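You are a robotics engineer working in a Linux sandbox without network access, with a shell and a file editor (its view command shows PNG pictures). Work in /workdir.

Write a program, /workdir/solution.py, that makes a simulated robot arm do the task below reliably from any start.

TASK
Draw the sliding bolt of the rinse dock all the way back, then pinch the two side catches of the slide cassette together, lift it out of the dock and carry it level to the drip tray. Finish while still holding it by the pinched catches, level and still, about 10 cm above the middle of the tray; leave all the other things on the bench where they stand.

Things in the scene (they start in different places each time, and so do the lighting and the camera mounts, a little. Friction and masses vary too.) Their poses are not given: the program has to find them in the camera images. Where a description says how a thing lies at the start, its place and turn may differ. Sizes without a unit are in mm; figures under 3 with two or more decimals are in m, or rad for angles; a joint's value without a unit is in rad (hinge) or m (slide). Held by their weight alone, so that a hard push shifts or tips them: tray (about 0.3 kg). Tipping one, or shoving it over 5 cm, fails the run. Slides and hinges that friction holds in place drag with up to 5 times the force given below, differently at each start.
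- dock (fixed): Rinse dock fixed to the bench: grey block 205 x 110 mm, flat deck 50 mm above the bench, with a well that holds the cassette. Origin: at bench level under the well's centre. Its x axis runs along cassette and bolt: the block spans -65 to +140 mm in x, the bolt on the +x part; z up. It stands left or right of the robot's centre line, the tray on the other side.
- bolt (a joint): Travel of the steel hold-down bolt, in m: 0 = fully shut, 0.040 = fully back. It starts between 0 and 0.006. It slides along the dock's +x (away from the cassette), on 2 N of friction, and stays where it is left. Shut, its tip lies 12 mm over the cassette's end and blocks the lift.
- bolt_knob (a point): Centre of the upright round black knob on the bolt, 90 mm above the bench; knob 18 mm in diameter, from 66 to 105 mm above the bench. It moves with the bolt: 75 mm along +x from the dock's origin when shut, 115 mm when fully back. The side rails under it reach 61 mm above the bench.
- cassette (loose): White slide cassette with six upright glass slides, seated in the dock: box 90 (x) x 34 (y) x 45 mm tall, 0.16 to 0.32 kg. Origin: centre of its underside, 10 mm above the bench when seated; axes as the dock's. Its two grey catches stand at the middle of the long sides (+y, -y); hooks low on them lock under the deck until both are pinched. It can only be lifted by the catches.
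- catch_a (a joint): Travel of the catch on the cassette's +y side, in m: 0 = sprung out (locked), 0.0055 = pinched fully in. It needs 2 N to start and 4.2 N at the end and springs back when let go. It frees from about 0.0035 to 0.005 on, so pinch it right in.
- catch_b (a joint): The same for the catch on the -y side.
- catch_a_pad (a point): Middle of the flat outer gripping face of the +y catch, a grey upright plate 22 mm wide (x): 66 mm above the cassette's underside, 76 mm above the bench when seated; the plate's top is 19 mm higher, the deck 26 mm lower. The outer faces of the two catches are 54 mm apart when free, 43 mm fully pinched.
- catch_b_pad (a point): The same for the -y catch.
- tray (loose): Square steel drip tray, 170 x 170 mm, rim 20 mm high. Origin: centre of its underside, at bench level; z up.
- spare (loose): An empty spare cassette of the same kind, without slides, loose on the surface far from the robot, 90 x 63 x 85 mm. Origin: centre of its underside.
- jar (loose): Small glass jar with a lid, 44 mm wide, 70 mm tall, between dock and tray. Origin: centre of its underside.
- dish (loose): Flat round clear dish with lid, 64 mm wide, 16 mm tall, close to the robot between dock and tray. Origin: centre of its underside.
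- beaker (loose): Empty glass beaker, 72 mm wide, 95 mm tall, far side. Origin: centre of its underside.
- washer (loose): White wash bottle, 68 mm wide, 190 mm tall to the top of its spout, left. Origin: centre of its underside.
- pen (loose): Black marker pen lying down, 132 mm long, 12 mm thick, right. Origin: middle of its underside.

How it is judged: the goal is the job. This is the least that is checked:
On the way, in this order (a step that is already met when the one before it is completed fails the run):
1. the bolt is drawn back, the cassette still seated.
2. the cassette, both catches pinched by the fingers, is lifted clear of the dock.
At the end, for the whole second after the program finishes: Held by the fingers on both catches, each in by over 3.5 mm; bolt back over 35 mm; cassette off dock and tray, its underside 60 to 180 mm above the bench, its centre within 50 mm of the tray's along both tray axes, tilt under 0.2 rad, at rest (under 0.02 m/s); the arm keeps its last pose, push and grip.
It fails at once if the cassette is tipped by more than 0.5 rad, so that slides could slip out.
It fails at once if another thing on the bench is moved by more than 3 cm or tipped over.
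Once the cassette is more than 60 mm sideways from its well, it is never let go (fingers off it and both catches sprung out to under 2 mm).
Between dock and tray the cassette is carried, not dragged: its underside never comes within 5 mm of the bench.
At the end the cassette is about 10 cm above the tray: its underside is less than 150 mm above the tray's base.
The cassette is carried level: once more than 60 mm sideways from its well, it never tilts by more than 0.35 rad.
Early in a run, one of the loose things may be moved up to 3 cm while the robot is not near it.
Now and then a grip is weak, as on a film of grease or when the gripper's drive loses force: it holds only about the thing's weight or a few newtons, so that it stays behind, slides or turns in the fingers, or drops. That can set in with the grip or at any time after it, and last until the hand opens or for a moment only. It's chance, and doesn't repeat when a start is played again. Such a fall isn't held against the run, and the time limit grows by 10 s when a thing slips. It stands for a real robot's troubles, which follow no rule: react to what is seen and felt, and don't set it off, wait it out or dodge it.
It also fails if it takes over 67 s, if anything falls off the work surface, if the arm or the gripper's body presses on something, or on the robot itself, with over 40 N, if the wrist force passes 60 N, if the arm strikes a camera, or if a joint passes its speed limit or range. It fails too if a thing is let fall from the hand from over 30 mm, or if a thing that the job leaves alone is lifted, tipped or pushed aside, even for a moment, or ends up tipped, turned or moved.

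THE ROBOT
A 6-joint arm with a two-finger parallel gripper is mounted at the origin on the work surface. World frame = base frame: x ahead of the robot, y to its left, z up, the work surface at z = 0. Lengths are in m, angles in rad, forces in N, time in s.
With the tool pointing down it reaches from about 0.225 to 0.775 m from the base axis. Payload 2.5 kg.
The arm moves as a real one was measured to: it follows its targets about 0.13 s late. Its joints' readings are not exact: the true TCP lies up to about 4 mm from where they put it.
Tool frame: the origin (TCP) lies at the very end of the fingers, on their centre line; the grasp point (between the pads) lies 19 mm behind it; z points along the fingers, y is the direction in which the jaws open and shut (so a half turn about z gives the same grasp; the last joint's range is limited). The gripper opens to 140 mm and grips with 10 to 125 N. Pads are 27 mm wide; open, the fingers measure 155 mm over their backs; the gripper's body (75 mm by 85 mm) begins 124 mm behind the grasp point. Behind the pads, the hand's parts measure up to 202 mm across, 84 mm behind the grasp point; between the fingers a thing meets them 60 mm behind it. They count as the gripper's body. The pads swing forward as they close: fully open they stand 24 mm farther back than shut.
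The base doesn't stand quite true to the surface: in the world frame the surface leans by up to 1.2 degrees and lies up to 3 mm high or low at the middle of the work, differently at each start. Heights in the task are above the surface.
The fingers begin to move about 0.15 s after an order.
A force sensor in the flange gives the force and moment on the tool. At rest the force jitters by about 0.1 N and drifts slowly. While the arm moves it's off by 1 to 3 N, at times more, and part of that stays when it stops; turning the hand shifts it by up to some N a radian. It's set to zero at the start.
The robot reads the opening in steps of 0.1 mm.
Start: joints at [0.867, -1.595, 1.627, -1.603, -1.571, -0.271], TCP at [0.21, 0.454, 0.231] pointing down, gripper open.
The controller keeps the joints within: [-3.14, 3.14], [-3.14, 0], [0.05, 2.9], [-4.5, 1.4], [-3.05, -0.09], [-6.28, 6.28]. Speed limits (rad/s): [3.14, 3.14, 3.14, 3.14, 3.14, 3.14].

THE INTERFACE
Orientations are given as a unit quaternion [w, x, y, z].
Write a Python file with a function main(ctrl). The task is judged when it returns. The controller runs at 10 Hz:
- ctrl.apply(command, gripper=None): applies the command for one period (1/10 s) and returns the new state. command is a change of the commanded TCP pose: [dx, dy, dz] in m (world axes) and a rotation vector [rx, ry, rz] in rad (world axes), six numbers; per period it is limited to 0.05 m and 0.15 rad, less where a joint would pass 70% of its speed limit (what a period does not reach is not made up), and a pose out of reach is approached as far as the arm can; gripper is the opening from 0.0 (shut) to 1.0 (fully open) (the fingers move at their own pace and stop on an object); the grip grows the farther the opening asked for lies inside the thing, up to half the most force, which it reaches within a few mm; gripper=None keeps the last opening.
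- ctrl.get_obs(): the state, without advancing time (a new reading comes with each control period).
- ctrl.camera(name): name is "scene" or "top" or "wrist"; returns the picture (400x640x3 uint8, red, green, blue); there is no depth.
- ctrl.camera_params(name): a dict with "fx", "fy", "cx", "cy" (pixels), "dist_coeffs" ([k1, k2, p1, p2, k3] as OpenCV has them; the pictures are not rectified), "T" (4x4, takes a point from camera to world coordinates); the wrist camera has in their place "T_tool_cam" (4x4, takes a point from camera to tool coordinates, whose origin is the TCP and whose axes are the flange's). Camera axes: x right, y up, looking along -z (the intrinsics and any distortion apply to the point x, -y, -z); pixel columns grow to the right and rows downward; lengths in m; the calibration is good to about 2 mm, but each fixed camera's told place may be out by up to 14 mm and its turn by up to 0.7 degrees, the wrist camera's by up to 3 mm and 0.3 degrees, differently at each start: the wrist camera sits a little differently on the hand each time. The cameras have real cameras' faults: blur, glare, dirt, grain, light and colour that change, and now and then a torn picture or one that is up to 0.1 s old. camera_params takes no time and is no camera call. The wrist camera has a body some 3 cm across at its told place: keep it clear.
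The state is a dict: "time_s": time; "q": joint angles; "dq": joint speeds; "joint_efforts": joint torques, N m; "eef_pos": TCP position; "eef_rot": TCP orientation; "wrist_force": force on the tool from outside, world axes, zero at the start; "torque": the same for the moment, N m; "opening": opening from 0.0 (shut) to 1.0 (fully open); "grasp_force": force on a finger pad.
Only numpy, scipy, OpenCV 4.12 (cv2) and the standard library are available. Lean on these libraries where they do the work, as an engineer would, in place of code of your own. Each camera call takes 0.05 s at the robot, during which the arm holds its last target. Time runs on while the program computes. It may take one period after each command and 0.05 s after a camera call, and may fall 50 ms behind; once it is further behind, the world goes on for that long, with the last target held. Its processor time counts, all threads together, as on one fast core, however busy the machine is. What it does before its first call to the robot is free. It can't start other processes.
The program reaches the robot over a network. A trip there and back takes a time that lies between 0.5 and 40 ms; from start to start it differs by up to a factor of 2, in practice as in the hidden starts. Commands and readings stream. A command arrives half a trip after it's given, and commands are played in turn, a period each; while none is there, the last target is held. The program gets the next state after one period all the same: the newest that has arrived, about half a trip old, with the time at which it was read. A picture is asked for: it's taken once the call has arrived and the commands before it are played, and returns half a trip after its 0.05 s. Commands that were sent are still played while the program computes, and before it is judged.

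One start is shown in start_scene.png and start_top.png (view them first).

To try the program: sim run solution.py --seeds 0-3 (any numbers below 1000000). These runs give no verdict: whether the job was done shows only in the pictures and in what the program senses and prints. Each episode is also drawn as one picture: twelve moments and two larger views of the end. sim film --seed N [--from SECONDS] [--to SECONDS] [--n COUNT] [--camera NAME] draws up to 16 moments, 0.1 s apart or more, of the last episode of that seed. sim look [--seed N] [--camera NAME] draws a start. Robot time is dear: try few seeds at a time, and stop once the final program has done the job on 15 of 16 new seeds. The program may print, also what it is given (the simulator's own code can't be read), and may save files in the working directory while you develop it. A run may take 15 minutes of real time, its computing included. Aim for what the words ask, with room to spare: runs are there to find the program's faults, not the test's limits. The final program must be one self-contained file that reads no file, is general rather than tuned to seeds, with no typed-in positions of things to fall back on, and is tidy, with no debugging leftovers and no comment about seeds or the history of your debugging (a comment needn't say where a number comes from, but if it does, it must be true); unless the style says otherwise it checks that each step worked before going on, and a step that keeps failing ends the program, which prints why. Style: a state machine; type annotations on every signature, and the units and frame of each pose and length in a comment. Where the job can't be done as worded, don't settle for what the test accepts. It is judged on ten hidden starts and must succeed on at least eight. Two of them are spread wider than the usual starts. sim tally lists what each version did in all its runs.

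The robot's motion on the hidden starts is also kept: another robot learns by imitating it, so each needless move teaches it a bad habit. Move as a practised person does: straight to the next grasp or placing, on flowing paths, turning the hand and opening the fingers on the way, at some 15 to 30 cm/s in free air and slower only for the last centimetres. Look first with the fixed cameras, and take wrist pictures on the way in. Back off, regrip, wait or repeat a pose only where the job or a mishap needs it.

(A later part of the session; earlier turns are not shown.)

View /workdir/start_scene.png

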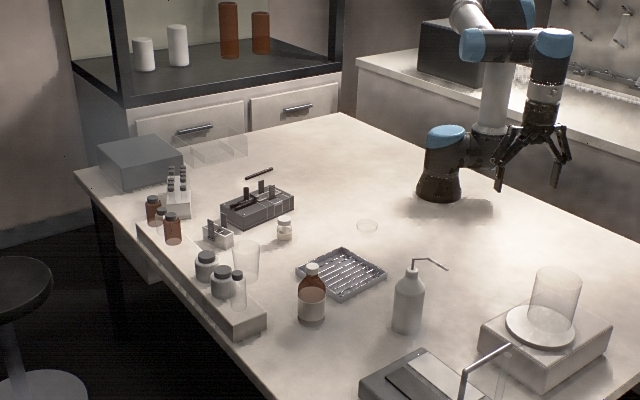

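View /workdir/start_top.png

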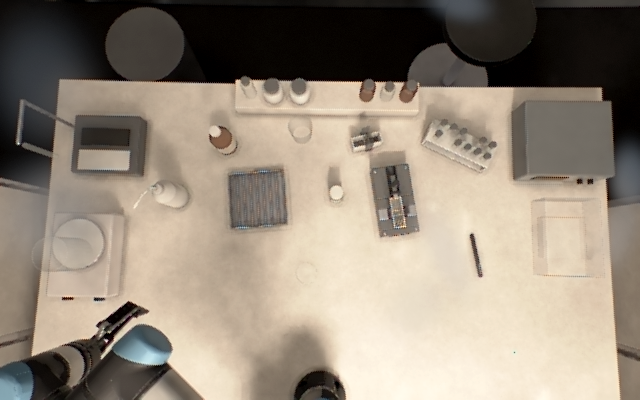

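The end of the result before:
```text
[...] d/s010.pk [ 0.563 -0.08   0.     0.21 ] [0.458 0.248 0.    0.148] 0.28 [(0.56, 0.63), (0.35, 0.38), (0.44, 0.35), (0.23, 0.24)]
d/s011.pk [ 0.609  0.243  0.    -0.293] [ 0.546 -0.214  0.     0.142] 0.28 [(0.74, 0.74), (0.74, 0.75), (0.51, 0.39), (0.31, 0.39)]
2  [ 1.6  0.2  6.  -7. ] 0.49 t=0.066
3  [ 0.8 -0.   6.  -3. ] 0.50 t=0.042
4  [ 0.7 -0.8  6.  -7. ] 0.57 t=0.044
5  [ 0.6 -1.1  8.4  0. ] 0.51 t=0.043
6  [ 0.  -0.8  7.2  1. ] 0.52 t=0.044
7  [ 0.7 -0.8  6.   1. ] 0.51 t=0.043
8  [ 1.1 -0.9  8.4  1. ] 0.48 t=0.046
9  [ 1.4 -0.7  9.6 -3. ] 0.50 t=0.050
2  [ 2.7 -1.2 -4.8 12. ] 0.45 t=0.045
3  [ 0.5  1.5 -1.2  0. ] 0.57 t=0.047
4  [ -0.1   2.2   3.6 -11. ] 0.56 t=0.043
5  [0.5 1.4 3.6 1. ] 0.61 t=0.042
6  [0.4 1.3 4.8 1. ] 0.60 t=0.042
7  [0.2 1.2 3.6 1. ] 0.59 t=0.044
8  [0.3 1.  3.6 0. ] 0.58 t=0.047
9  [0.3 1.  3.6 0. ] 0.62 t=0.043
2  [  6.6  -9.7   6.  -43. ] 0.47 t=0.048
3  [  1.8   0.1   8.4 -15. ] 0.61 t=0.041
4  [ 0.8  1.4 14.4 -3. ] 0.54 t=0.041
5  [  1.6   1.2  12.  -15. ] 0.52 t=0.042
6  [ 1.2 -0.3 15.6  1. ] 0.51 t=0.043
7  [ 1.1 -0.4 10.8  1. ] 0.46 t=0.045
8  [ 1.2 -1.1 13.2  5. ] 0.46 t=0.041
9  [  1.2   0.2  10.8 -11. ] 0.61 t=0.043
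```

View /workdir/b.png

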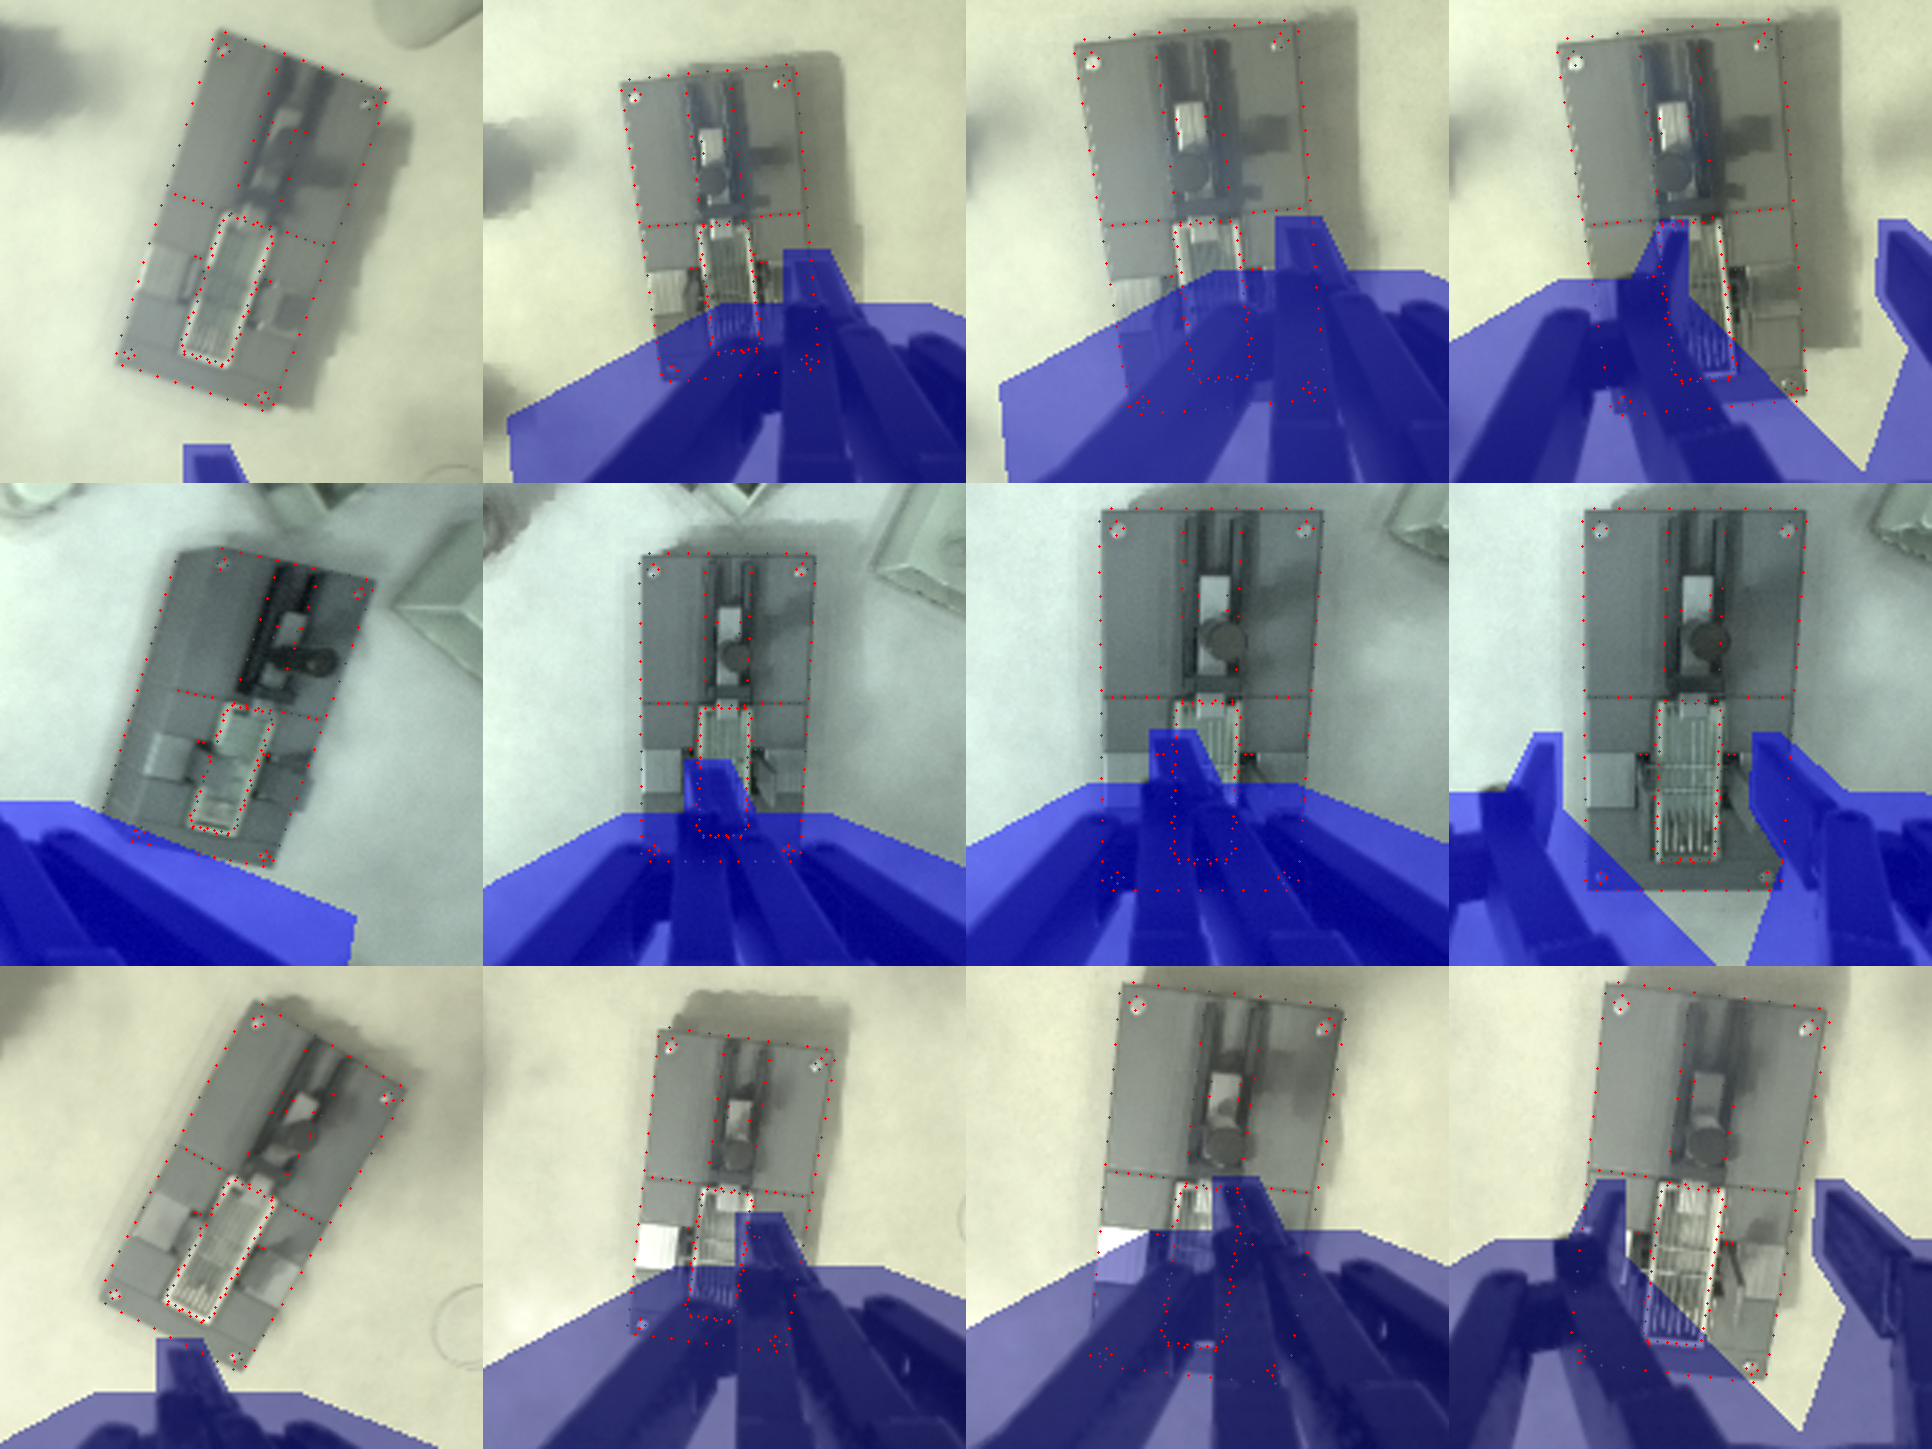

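```bash
cd /workdir; mkdir -p L; cat > rec.py <<'E'

import pickle as _pk, os as _os, time as _t
class Rec:
    def __init__(s,c): s.c=c; s.log=[]; s.pics=[]; s.notes=[]
    def get_obs(s): return s.c.get_obs()
    def camera_params(s,n): return s.c.camera_params(n)
    def apply(s,cmd,gripper=None):
        o=s.c.apply(cmd,gripper); s.log.append((np.array(cmd),gripper,o)); return o
    def camera(s,n):
        o0=s.c.get_obs(); im=s.c.camera(n); s.pics.append((n,im,o0,s.c.get_obs(),len(s.log))); return im
    def save(s):
        par={n:s.c.camera_params(n) for n in('top','scene','wrist')}
        f='L/%d_%d.pk'%(len(_os.listdir('L'))+100,int(par['top']['T'][0,3]*1e5))
        _pk.dump(dict(log=s.log,pics=s.pics,par=par,notes=s.notes),open(f,'wb')); print('saved',f)
E
cat part_vision.py rec.py > probe3.py; cat >> probe3.py <<'E'
def main(c):
    c=Rec(c); np.set_printoptions(precision=1,suppress=True)
    try: run(c)
    finally: c.save()
def run(ctrl):
    vs=[View(ctrl.camera(n),ctrl.camera_params(n),ctrl.camera_params(n)['T']) for n in('top','scene')]
    dk,tr=survey(*vs); dock=dk.pose; par=ctrl.camera_params('wrist')
    st={'c':tool_pose(ctrl.get_obs())}
    def step(c,g):
        d=c-st['c']; st['c']=c; return ctrl.apply([*d[:3],0,0,d[3]],g/.14)
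    def go(t,n,g):
        s0=st['c'].copy()
        for i in range(1,n+1):
            u=i/n; o=step(s0+(t-s0)*u*u*(3-2*u),g)
        return o
    def wait(n,g): return go(st['c'],n,g)
    def look():
        im=ctrl.camera('wrist'); o=ctrl.get_obs(); T=tool_matrix(o); v=View(im,par,T@par['T_tool_cam']); v.blank_hand(T,o['opening']*.14); return v
    def pr(tag,o,f0): print(tag,local(dock,st['c'])[:3]*1e3,local(dock,tool_pose(o))[:3]*1e3,(o['wrist_force']-f0)@spin(dock[3]),round(o['opening']*140,1),round(o['grasp_force'],1))
    go(shifted(dock,.035,0,.19),25,0);wait(2,0)
    dock=fit(look(),dock_model,dock,.05,(-.035,0,.035),True,3).pose
    go(shifted(dock,.035,0,.12),6,0);wait(3,0)
    r=fit(look(),dock_model,dock,.006,(0,),True,1); dock=r.pose; print(dk,r)
    go(shifted(dock,.09,.038,.12),6,0); go(shifted(dock,.09,.038,.058),7,0); f0=wait(3,0)['wrist_force']
    for i in range(20):
        o=step(shifted(st['c'],z=-.001),0)
        if o['wrist_force'][2]-f0[2]>3: break
    pr('deck',o,f0); pr('deck',wait(1,0),f0); pr('deck',wait(1,0),f0)
    go(shifted(dock,.04,.038,.115),6,0);go(shifted(dock,.04,0,.115),4,0);go(shifted(dock,.04,0,.08),5,0); f0=wait(3,0)['wrist_force']; look()
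    for i in range(60):
        x=local(dock,st['c'])[0]
        o=step(shifted(st['c'],x=.005 if x<.084 else .001),0); pr('push',o,f0)
        if np.linalg.norm(o['wrist_force']-f0)>16: break
    for i in range(3): pr('stay',wait(1,0),f0)
    look()
    go(shifted(dock,.0,0,.075),10,.076); go(shifted(dock,.0,0,.058),4,.076); f0=wait(2,.06)['wrist_force']; look()
    for g in np.arange(.058,.036,-.0015):
        o=step(st['c'],g); pr('pinch %.1f'%(g*1e3),o,f0)
        if np.linalg.norm(o['wrist_force']-f0)>15: break
    for i in range(4): pr('stay',wait(1,g),f0)
    for i in range(8):
        fy=((o['wrist_force']-f0)@spin(dock[3]))[1]
        o=step(shifted(st['c'],y=np.clip(fy*2e-5,-.0005,.0005)),.036); pr('adm',o,f0)
    look()
    for i in range(14):
        o=step(shifted(st['c'],z=min(.001*(i+1),.008)),.036); pr('lift',o,f0)
        if np.linalg.norm(o['wrist_force']-f0)>20: return
    look()
    z=dock[2]+.158; go(np.array([*st['c'][:2],z,dock[3]]),4,.036); look(); ctrl.camera('top')
    e=np.array([*tr.pose[:2],z,dock[3]]); go(e*.7+st['c']*.3,14,.036); wait(3,.036); look()
    go(e,8,.036); pr('end',wait(4,.036),f0); look(); ctrl.camera('top'); ctrl.camera('scene')
E
sim run probe3.py --seeds 0-1
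```

```text
seed 0: ran (22.79 s, 0.35 s of it while the program computed)
  peaks (forces smoothed over 0.04 s; joint_speed as a share of its limit): {'wrist_N': 31.33, 'joint_speed': 0.22}
  printed:
    Fit(pose=array([ 0.5,  0.3,  0. , -0.4]), score=0.4182902497130555) Fit(pose=array([ 0.5,  0.2,  0. , -0.4]), score=0.5301133688394126)
    deck [90. 38. 45.] [90.  38.1 46.9] [-5.4 -2.6 12.8] -0.0 6.2
    deck [90. 38. 45.] [90.1 38.1 46.8] [-9.3 -5.5 23. ] 0.0 11.5
    deck [90. 38. 45.] [90.1 38.1 46.8] [-10.1  -6.7  25. ] 0.0 12.5
    push [45.  0. 80.] [40.2 -0.  80. ] [-0.4  0.3  0.1] -0.0 0.0
    push [50. -0. 80.] [43.  0. 80.] [-0.7  0.1  0.1] -0.0 0.0
    push [55. -0. 80.] [47.5  0.  80. ] [ 0.2  0.7 -0.9] -0.0 0.0
    push [60. -0. 80.] [52.4  0.  80. ] [ 0.9  1.1 -0.1] -0.0 0.0
    push [65. -0. 80.] [56.6  0.  79.9] [-7.4 -1.2  3.3] -0.0 3.8
    push [70. -0. 80.] [61.5  0.  79.9] [-7.  -0.7  3.8] -0.0 3.8
    push [75. -0. 80.] [66.5 -0.  79.9] [-7.6 -1.2  3.9] -0.0 3.8
    push [80. -0. 80.] [71.5 -0.  79.9] [-8.9 -0.6  1.8] -0.0 3.8
    push [85. -0. 80.] [76.5 -0.1 79.9] [-7.3 -0.1  2.9] -0.0 3.8
    push [86. -0. 80.] [81.3 -0.1 79.8] [-7.9 -2.   3. ] -0.0 3.8
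    push [87. -0. 80.] [84.1 -0.1 79.8] [-7.  -1.7  3.8] -0.0 3.7
    push [88. -0. 80.] [85.5 -0.2 79.8] [-7.2 -1.4  3.4] -0.0 3.7
    push [89. -0. 80.] [86.6 -0.1 79.9] [-7.8 -1.6  3.1] -0.0 3.7
    push [90. -0. 80.] [87.6 -0.1 79.8] [-7.3 -1.7  3.5] -0.0 3.7
    push [91. -0. 80.] [88.6 -0.1 79.8] [-7.2 -1.9  3.7] -0.0 3.7
    push [92. -0. 80.] [89.6 -0.1 79.8] [-7.5 -2.3  3.6] -0.0 3.7
    push [93. -0. 80.] [90.6 -0.1 79.9] [-7.6 -1.9  2.8] -0.0 3.7
    push [94. -0. 80.] [91.6 -0.2 79.8] [-7.2 -1.9  2.8] -0.0 3.7
    push [95. -0. 80.] [92.7 -0.2 79.8] [-7.7 -2.6  2.5] -0.0 3.7
    push [96. -0. 80.] [93.6 -0.2 79.8] [-7.7 -2.2  2.4] -0.0 3.7
    push [97. -0. 80.] [94.4 -0.2 79.8] [-13.2  -3.5   5. ] -0.0 6.1
    push [98. -0. 80.] [94.6 -0.1 79.7] [-19.2  -4.6   8.6] -0.0 9.5
    stay [98. -0. 80.] [94.9 -0.1 79.7] [-25.3  -5.7  12.3] -0.0 12.6
    stay [98. -0. 80.] [95.  -0.  79.7] [-27.3  -6.1  13.7] -0.0 13.5
    stay [98. -0. 80.] [95.  -0.1 79.6] [-27.5  -6.2  13.6] -0.0 13.7
    pinch 58.0 [ 0.  0. 58.] [ 0. -0. 58.] [-0.3  0.3  0.3] 60.0 0.0
    pinch 56.5 [ 0.  0. 58.] [-0.  0. 58.] [-0.1  0.4  0.3] 58.4 0.0
    pinch 55.0 [ 0.  0. 58.] [ 0.  0. 58.] [-0.6  0.3  0.5] 56.8 0.0
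    pinch 53.5 [ 0.  0. 58.] [-0.   0.1 58. ] [-0.7  2.3  1.4] 55.3 0.9
    pinch 52.0 [ 0.  0. 58.] [ 0.   0.3 58.2] [-0.7  2.5  2.9] 53.8 1.1
    pinch 50.5 [ 0.  0. 58.] [ 0.   0.2 58.2] [-1.1  0.7  5. ] 52.3 2.4
    pinch 49.0 [ 0.  0. 58.] [ 0.1  0.2 58.3] [-1.   0.7  5.6] 50.8 2.7
    pinch 47.5 [ 0.  0. 58.] [ 0.1  0.2 58.3] [-1.2  0.5  5.8] 49.4 3.0
    pinch 46.0 [ 0.  0. 58.] [ 0.2  0.3 58.4] [-1.2  0.2  6.3] 47.9 3.3
    pinch 44.5 [ 0.  0. 58.] [ 0.2  0.3 58.5] [-1.2  0.3  7.1] 46.4 3.5
    pinch 43.0 [ 0.  0. 58.] [ 0.2  0.4 58.5] [-1.1  0.5  7.4] 44.9 3.8
    pinch 41.5 [ 0.  0. 58.] [ 0.2  0.4 58.6] [-1.4  0.2  8.2] 43.4 4.3
    pinch 40.0 [ 0.  0. 58.] [ 0.4  0.5 58.7] [-2.2  0.4 12.1] 42.1 8.8
    pinch 38.5 [ 0.  0. 58.] [ 0.5  0.6 59. ] [-1.5 -0.9 13.8] 40.8 15.9
    pinch 37.0 [ 0.  0. 58.] [ 0.5  0.6 59.2] [-2.  -0.8 16.2] 39.7 23.6
    stay [ 0.  0. 58.] [ 0.7  0.7 59.5] [-2.9 -1.1 19.8] 38.4 31.5
    stay [ 0.  0. 58.] [ 0.7  0.7 59.5] [-2.9 -1.2 19.6] 38.3 32.7
    stay [ 0.  0. 58.] [ 0.7  0.7 59.5] [-2.6 -1.1 19.6] 38.3 32.7
    stay [ 0.  0. 58.] [ 0.7  0.7 59.5] [-2.9 -1.3 19.4] 38.3 32.7
    adm [ 0. -0. 58.] [ 0.7  0.7 59.5] [-2.9 -1.2 19.6] 38.3 32.7
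    adm [ 0. -0. 58.] [ 0.7  0.7 59.5] [-3.1 -2.  22. ] 37.6 37.2
    adm [ 0.  -0.1 58. ] [ 0.8  0.6 59.6] [-2.5 -1.2 21.5] 37.5 38.0
    adm [ 0.  -0.1 58. ] [ 0.8  0.7 59.6] [-2.4 -1.1 21.3] 37.5 37.9
    adm [ 0.  -0.1 58. ] [ 0.7  0.6 59.6] [-2.4 -1.1 21.1] 37.5 37.9
    adm [-0.  -0.1 58. ] [ 0.8  0.6 59.6] [-2.4 -0.7 21. ] 37.5 37.9
    adm [ 0.  -0.2 58. ] [ 0.8  0.6 59.7] [-2.3 -0.9 20.9] 37.5 37.9
    adm [-0.  -0.2 58. ] [ 0.8  0.6 59.6] [-2.5 -0.8 20.9] 37.5 37.9
    lift [-0.  -0.2 59. ] [ 0.8  0.6 59.7] [-1.8 -0.1 19.1] 37.4 37.7
    lift [-0.  -0.2 61. ] [ 0.6  0.5 59.8] [1.8 1.7 6.6] 37.4 36.2
    lift [-0.  -0.2 64. ] [-0.   0.1 60.4] [ 1.4  3.7 -3.5] 37.3 35.2
    lift [-0.  -0.2 68. ] [-0.2  0.2 62.6] [ 0.4  3.7 -3.4] 37.3 35.2
    lift [-0.  -0.2 73. ] [-0.2  0.1 66. ] [ 0.4  3.8 -3.9] 37.3 35.2
    lift [-0.  -0.2 79. ] [-0.2  0.1 70.4] [ 1.4  3.1 -3.1] 37.3 35.2
    lift [-0.  -0.2 86. ] [-0.2  0.  75.9] [ 0.6  1.4 -3.9] 37.3 35.2
    lift [-0.  -0.2 94. ] [-0.1  0.  82.4] [ 1.5  2.3 -2.8] 37.3 35.2
    lift [ -0.   -0.2 102. ] [-0.1 -0.1 89.8] [ 0.3  2.2 -2.8] 37.3 35.3
    lift [ -0.   -0.2 110. ] [-0.1 -0.1 97.7] [ 1.1  0.8 -3.4] 37.3 35.3
    lift [ -0.   -0.2 118. ] [ -0.1  -0.2 105.6] [ 0.6 -0.6 -3.3] 37.3 35.3
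    lift [ -0.   -0.2 126. ] [ -0.1  -0.2 113.6] [ 0.6 -0.4 -3.7] 37.3 35.3
    lift [ -0.   -0.2 134. ] [ -0.1  -0.2 121.6] [-0.1  0.7 -5. ] 37.3 35.3
    lift [ -0.   -0.2 142. ] [ -0.1  -0.3 129.7] [-0.4  0.5 -2.7] 37.3 35.3
    end [  87.1 -423.7  158. ] [  87.  -423.6  157.9] [ 0.7  0.9 -1.8] 37.3 35.3
    saved L/100_42116.pk
seed 1: ran (22.7 s, 0.37 s of it while the program computed)
  peaks (forces smoothed over 0.04 s; joint_speed as a share of its limit): {'wrist_N': 28.56, 'joint_speed': 0.33}
  printed:
    Fit(pose=array([ 0.6, -0.2,  0. ,  0.4]), score=0.3648766728190633) Fit(pose=array([ 0.6, -0.2,  0. ,  0.4]), score=0.5439326050993685)
    deck [90. 38. 45.] [90.1 38.  47. ] [-4.3  4.2 14.7] 0.0 7.3
    deck [90. 38. 45.] [90.1 37.9 46.9] [-7.9  7.  23.9] 0.0 12.0
    deck [90. 38. 45.] [90.1 37.8 46.9] [-8.9  7.9 25.5] 0.0 12.8
    push [45. -0. 80.] [40.4  0.1 80. ] [-0.1  0.6  0.2] 0.0 0.0
    push [50.  0. 80.] [43.4 -0.  80.1] [-0.9  0.9 -0.9] 0.0 0.0
    push [55.  0. 80.] [47.9 -0.  80. ] [-0.4  0.1 -0.3] 0.0 0.0
    push [60.  0. 80.] [52.8  0.  80. ] [-0.3  1.2  0.3] 0.0 0.0
    push [65.  0. 80.] [57.8 -0.  80. ] [0.1 0.5 0.4] 0.0 0.0
    push [70.  0. 80.] [62.3 -0.  79.9] [-5.8  0.6  2.2] -0.0 2.2
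    push [75.  0. 80.] [67.3 -0.1 79.9] [-5.4  1.3  0.1] -0.0 2.2
    push [80.  0. 80.] [72.2 -0.1 79.9] [-4.2  0.8 -0.4] -0.0 2.2
    push [85.  0. 80.] [77.2 -0.  79.8] [-4.1  0.3 -0.4] -0.0 2.2
    push [86.  0. 80.] [81.9 -0.  79.8] [-3.4  0.4 -0.4] -0.0 2.1
    push [87.  0. 80.] [84.5  0.  79.7] [-3.9 -0.3 -1.1] 0.0 2.1
    push [88.  0. 80.] [85.8 -0.  79.7] [-4.3  0.1 -1. ] 0.0 2.0
    push [89.  0. 80.] [86.9  0.  79.6] [-3.7  0.6 -0.7] 0.0 2.0
    push [90.  0. 80.] [87.9  0.  79.6] [-3.5  0.3 -1.6] 0.0 2.0
    push [91.  0. 80.] [88.9 -0.  79.7] [-4.4  0.2 -1.4] 0.0 2.0
    push [92.  0. 80.] [89.9  0.  79.6] [-4.3  0.2 -1.4] 0.0 2.0
    push [93.  0. 80.] [90.9 -0.  79.6] [-3.7  0.1 -1.2] 0.0 2.0
    push [94.  0. 80.] [91.9  0.  79.6] [-4.2 -0.1 -1.8] 0.0 2.0
    push [95.  0. 80.] [92.9  0.  79.6] [-4.2  0.5 -2. ] 0.0 2.0
    push [96.  0. 80.] [93.9 -0.  79.6] [-6.1  0.1 -1.6] 0.0 2.9
    push [97.  0. 80.] [94.2 -0.1 79.5] [-13.1   1.3   1.4] -0.0 6.3
    push [98.  0. 80.] [94.5 -0.1 79.6] [-19.1   2.7   4.7] -0.0 9.6
    stay [98.  0. 80.] [94.7 -0.1 79.4] [-24.8   3.9   7.4] -0.0 12.6
    stay [98.  0. 80.] [94.8 -0.2 79.5] [-26.3   4.4   8. ] -0.0 13.4
    stay [98.  0. 80.] [94.8 -0.2 79.5] [-26.8   4.2   8. ] -0.0 13.5
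    pinch 58.0 [ 0.  0. 58.] [-0.  0. 58.] [-0.1  0.2  0.3] 60.0 0.0
    pinch 56.5 [ 0.  0. 58.] [-0. -0. 58.] [-0.2  0.1  0.2] 58.1 0.0
    pinch 55.0 [ 0.  0. 58.] [ 0.  0. 58.] [-0.1 -0.   0.3] 56.7 0.0
    pinch 53.5 [ 0.  0. 58.] [ 0. -0. 58.] [-0.3  0.  -0.4] 55.2 0.1
    pinch 52.0 [ 0.  0. 58.] [ 0.1 -0.1 58.1] [-0.4  0.4  2.1] 53.7 2.0
    pinch 50.5 [ 0.  0. 58.] [ 0.1 -0.1 58.2] [-1.   0.3  3.1] 52.2 2.3
    pinch 49.0 [ 0.  0. 58.] [ 0.1 -0.1 58.3] [-1.4  0.6  4. ] 50.7 2.6
    pinch 47.5 [ 0.  0. 58.] [ 0.1 -0.3 58.4] [-1.5  0.7  5. ] 49.2 2.9
    pinch 46.0 [ 0.  0. 58.] [ 0.1 -0.3 58.4] [-2.   0.6  6. ] 47.8 3.2
    pinch 44.5 [ 0.  0. 58.] [ 0.1 -0.4 58.5] [-2.4  0.7  6. ] 46.3 3.5
    pinch 43.0 [ 0.  0. 58.] [ 0.1 -0.4 58.6] [-2.1  0.9  7.1] 44.8 3.8
    pinch 41.5 [ 0.  0. 58.] [ 0.1 -0.4 58.6] [-2.4  1.1  7.9] 43.3 4.1
    pinch 40.0 [ 0.  0. 58.] [ 0.2 -0.4 58.8] [-2.6  1.5 10. ] 42.0 8.5
    pinch 38.5 [ 0.  0. 58.] [ 0.3 -0.5 59. ] [-2.   2.1 12.7] 40.7 16.7
    pinch 37.0 [ 0.  0. 58.] [ 0.4 -0.6 59.2] [-2.9  2.7 15.1] 39.6 24.8
    stay [ 0.  0. 58.] [ 0.5 -0.7 59.5] [-2.9  2.8 17.7] 38.3 32.7
    stay [ 0.  0. 58.] [ 0.5 -0.7 59.5] [-3.2  2.8 17.2] 38.3 33.3
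    stay [ 0.  0. 58.] [ 0.5 -0.7 59.5] [-3.1  2.9 17.2] 38.3 33.3
    stay [ 0.  0. 58.] [ 0.5 -0.7 59.5] [-3.1  2.8 17. ] 38.3 33.2
    adm [ 0.   0.1 58. ] [ 0.5 -0.7 59.5] [-3.2  2.7 17.4] 38.3 33.2
    adm [ 0.   0.1 58. ] [ 0.5 -0.7 59.6] [-3.5  3.3 19.2] 37.5 38.2
    adm [ 0.   0.2 58. ] [ 0.6 -0.7 59.7] [-3.7  3.  18.5] 37.5 38.5
    adm [ 0.   0.2 58. ] [ 0.5 -0.6 59.7] [-3.4  2.9 18.2] 37.5 38.5
    adm [ 0.   0.3 58. ] [ 0.6 -0.6 59.7] [-3.4  2.4 17.9] 37.5 38.4
    adm [ 0.   0.3 58. ] [ 0.6 -0.6 59.7] [-3.3  2.2 17.8] 37.5 38.4
    adm [ 0.   0.4 58. ] [ 0.6 -0.6 59.6] [-3.5  2.  17.4] 37.5 38.4
    adm [ 0.   0.4 58. ] [ 0.6 -0.6 59.7] [-3.4  1.6 17.3] 37.5 38.4
    lift [ 0.   0.4 59. ] [ 0.6 -0.6 59.7] [-2.8  0.9 15.1] 37.4 38.1
    lift [ 0.   0.4 61. ] [ 0.4 -0.3 59.9] [-0.7 -1.2  4.4] 37.4 36.7
    lift [ 0.   0.4 64. ] [-0.   0.5 60.4] [-1.7  0.1 -4. ] 37.3 35.9
    lift [ 0.   0.4 68. ] [-0.2  0.5 62.7] [-0.9 -0.1 -3.5] 37.3 35.9
    lift [ 0.   0.4 73. ] [-0.1  0.5 66.2] [-1.2 -0.2 -3.6] 37.3 35.9
    lift [ 0.   0.4 79. ] [-0.1  0.6 70.7] [-1.5 -0.  -4. ] 37.3 35.9
    lift [ 0.   0.4 86. ] [-0.1  0.5 76.3] [-0.6 -1.  -4.5] 37.3 35.9
    lift [ 0.   0.4 94. ] [-0.1  0.5 82.8] [-0.7 -0.6 -3.5] 37.3 35.9
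    lift [  0.    0.4 102. ] [-0.1  0.5 90.3] [-0.7  0.3 -3.7] 37.3 35.9
    lift [  0.    0.4 110. ] [-0.1  0.5 98.2] [-0.9  1.2 -4.5] 37.3 35.9
    lift [  0.    0.4 118. ] [ -0.1   0.6 106.2] [-0.1 -0.6 -5. ] 37.3 35.9
    lift [  0.    0.4 126. ] [ -0.    0.5 114.2] [-1.7 -0.3 -3.8] 37.3 35.9
    lift [  0.    0.4 134. ] [ -0.1   0.5 122.2] [-0.8 -0.6 -4.5] 37.3 35.9
    lift [  0.    0.4 142. ] [ -0.1   0.5 130.2] [-1.8  0.7 -3.5] 37.3 35.9
    end [-10.8 550.  158. ] [-11.  550.  157.8] [-0.6 -1.2 -3.3] 37.3 35.9
    saved L/101_41378.pk
seed 0 drawn, picture: /workdir/pics/film_17_0.png
seed 1 drawn, picture: /workdir/pics/film_17_1.png
2 run
```

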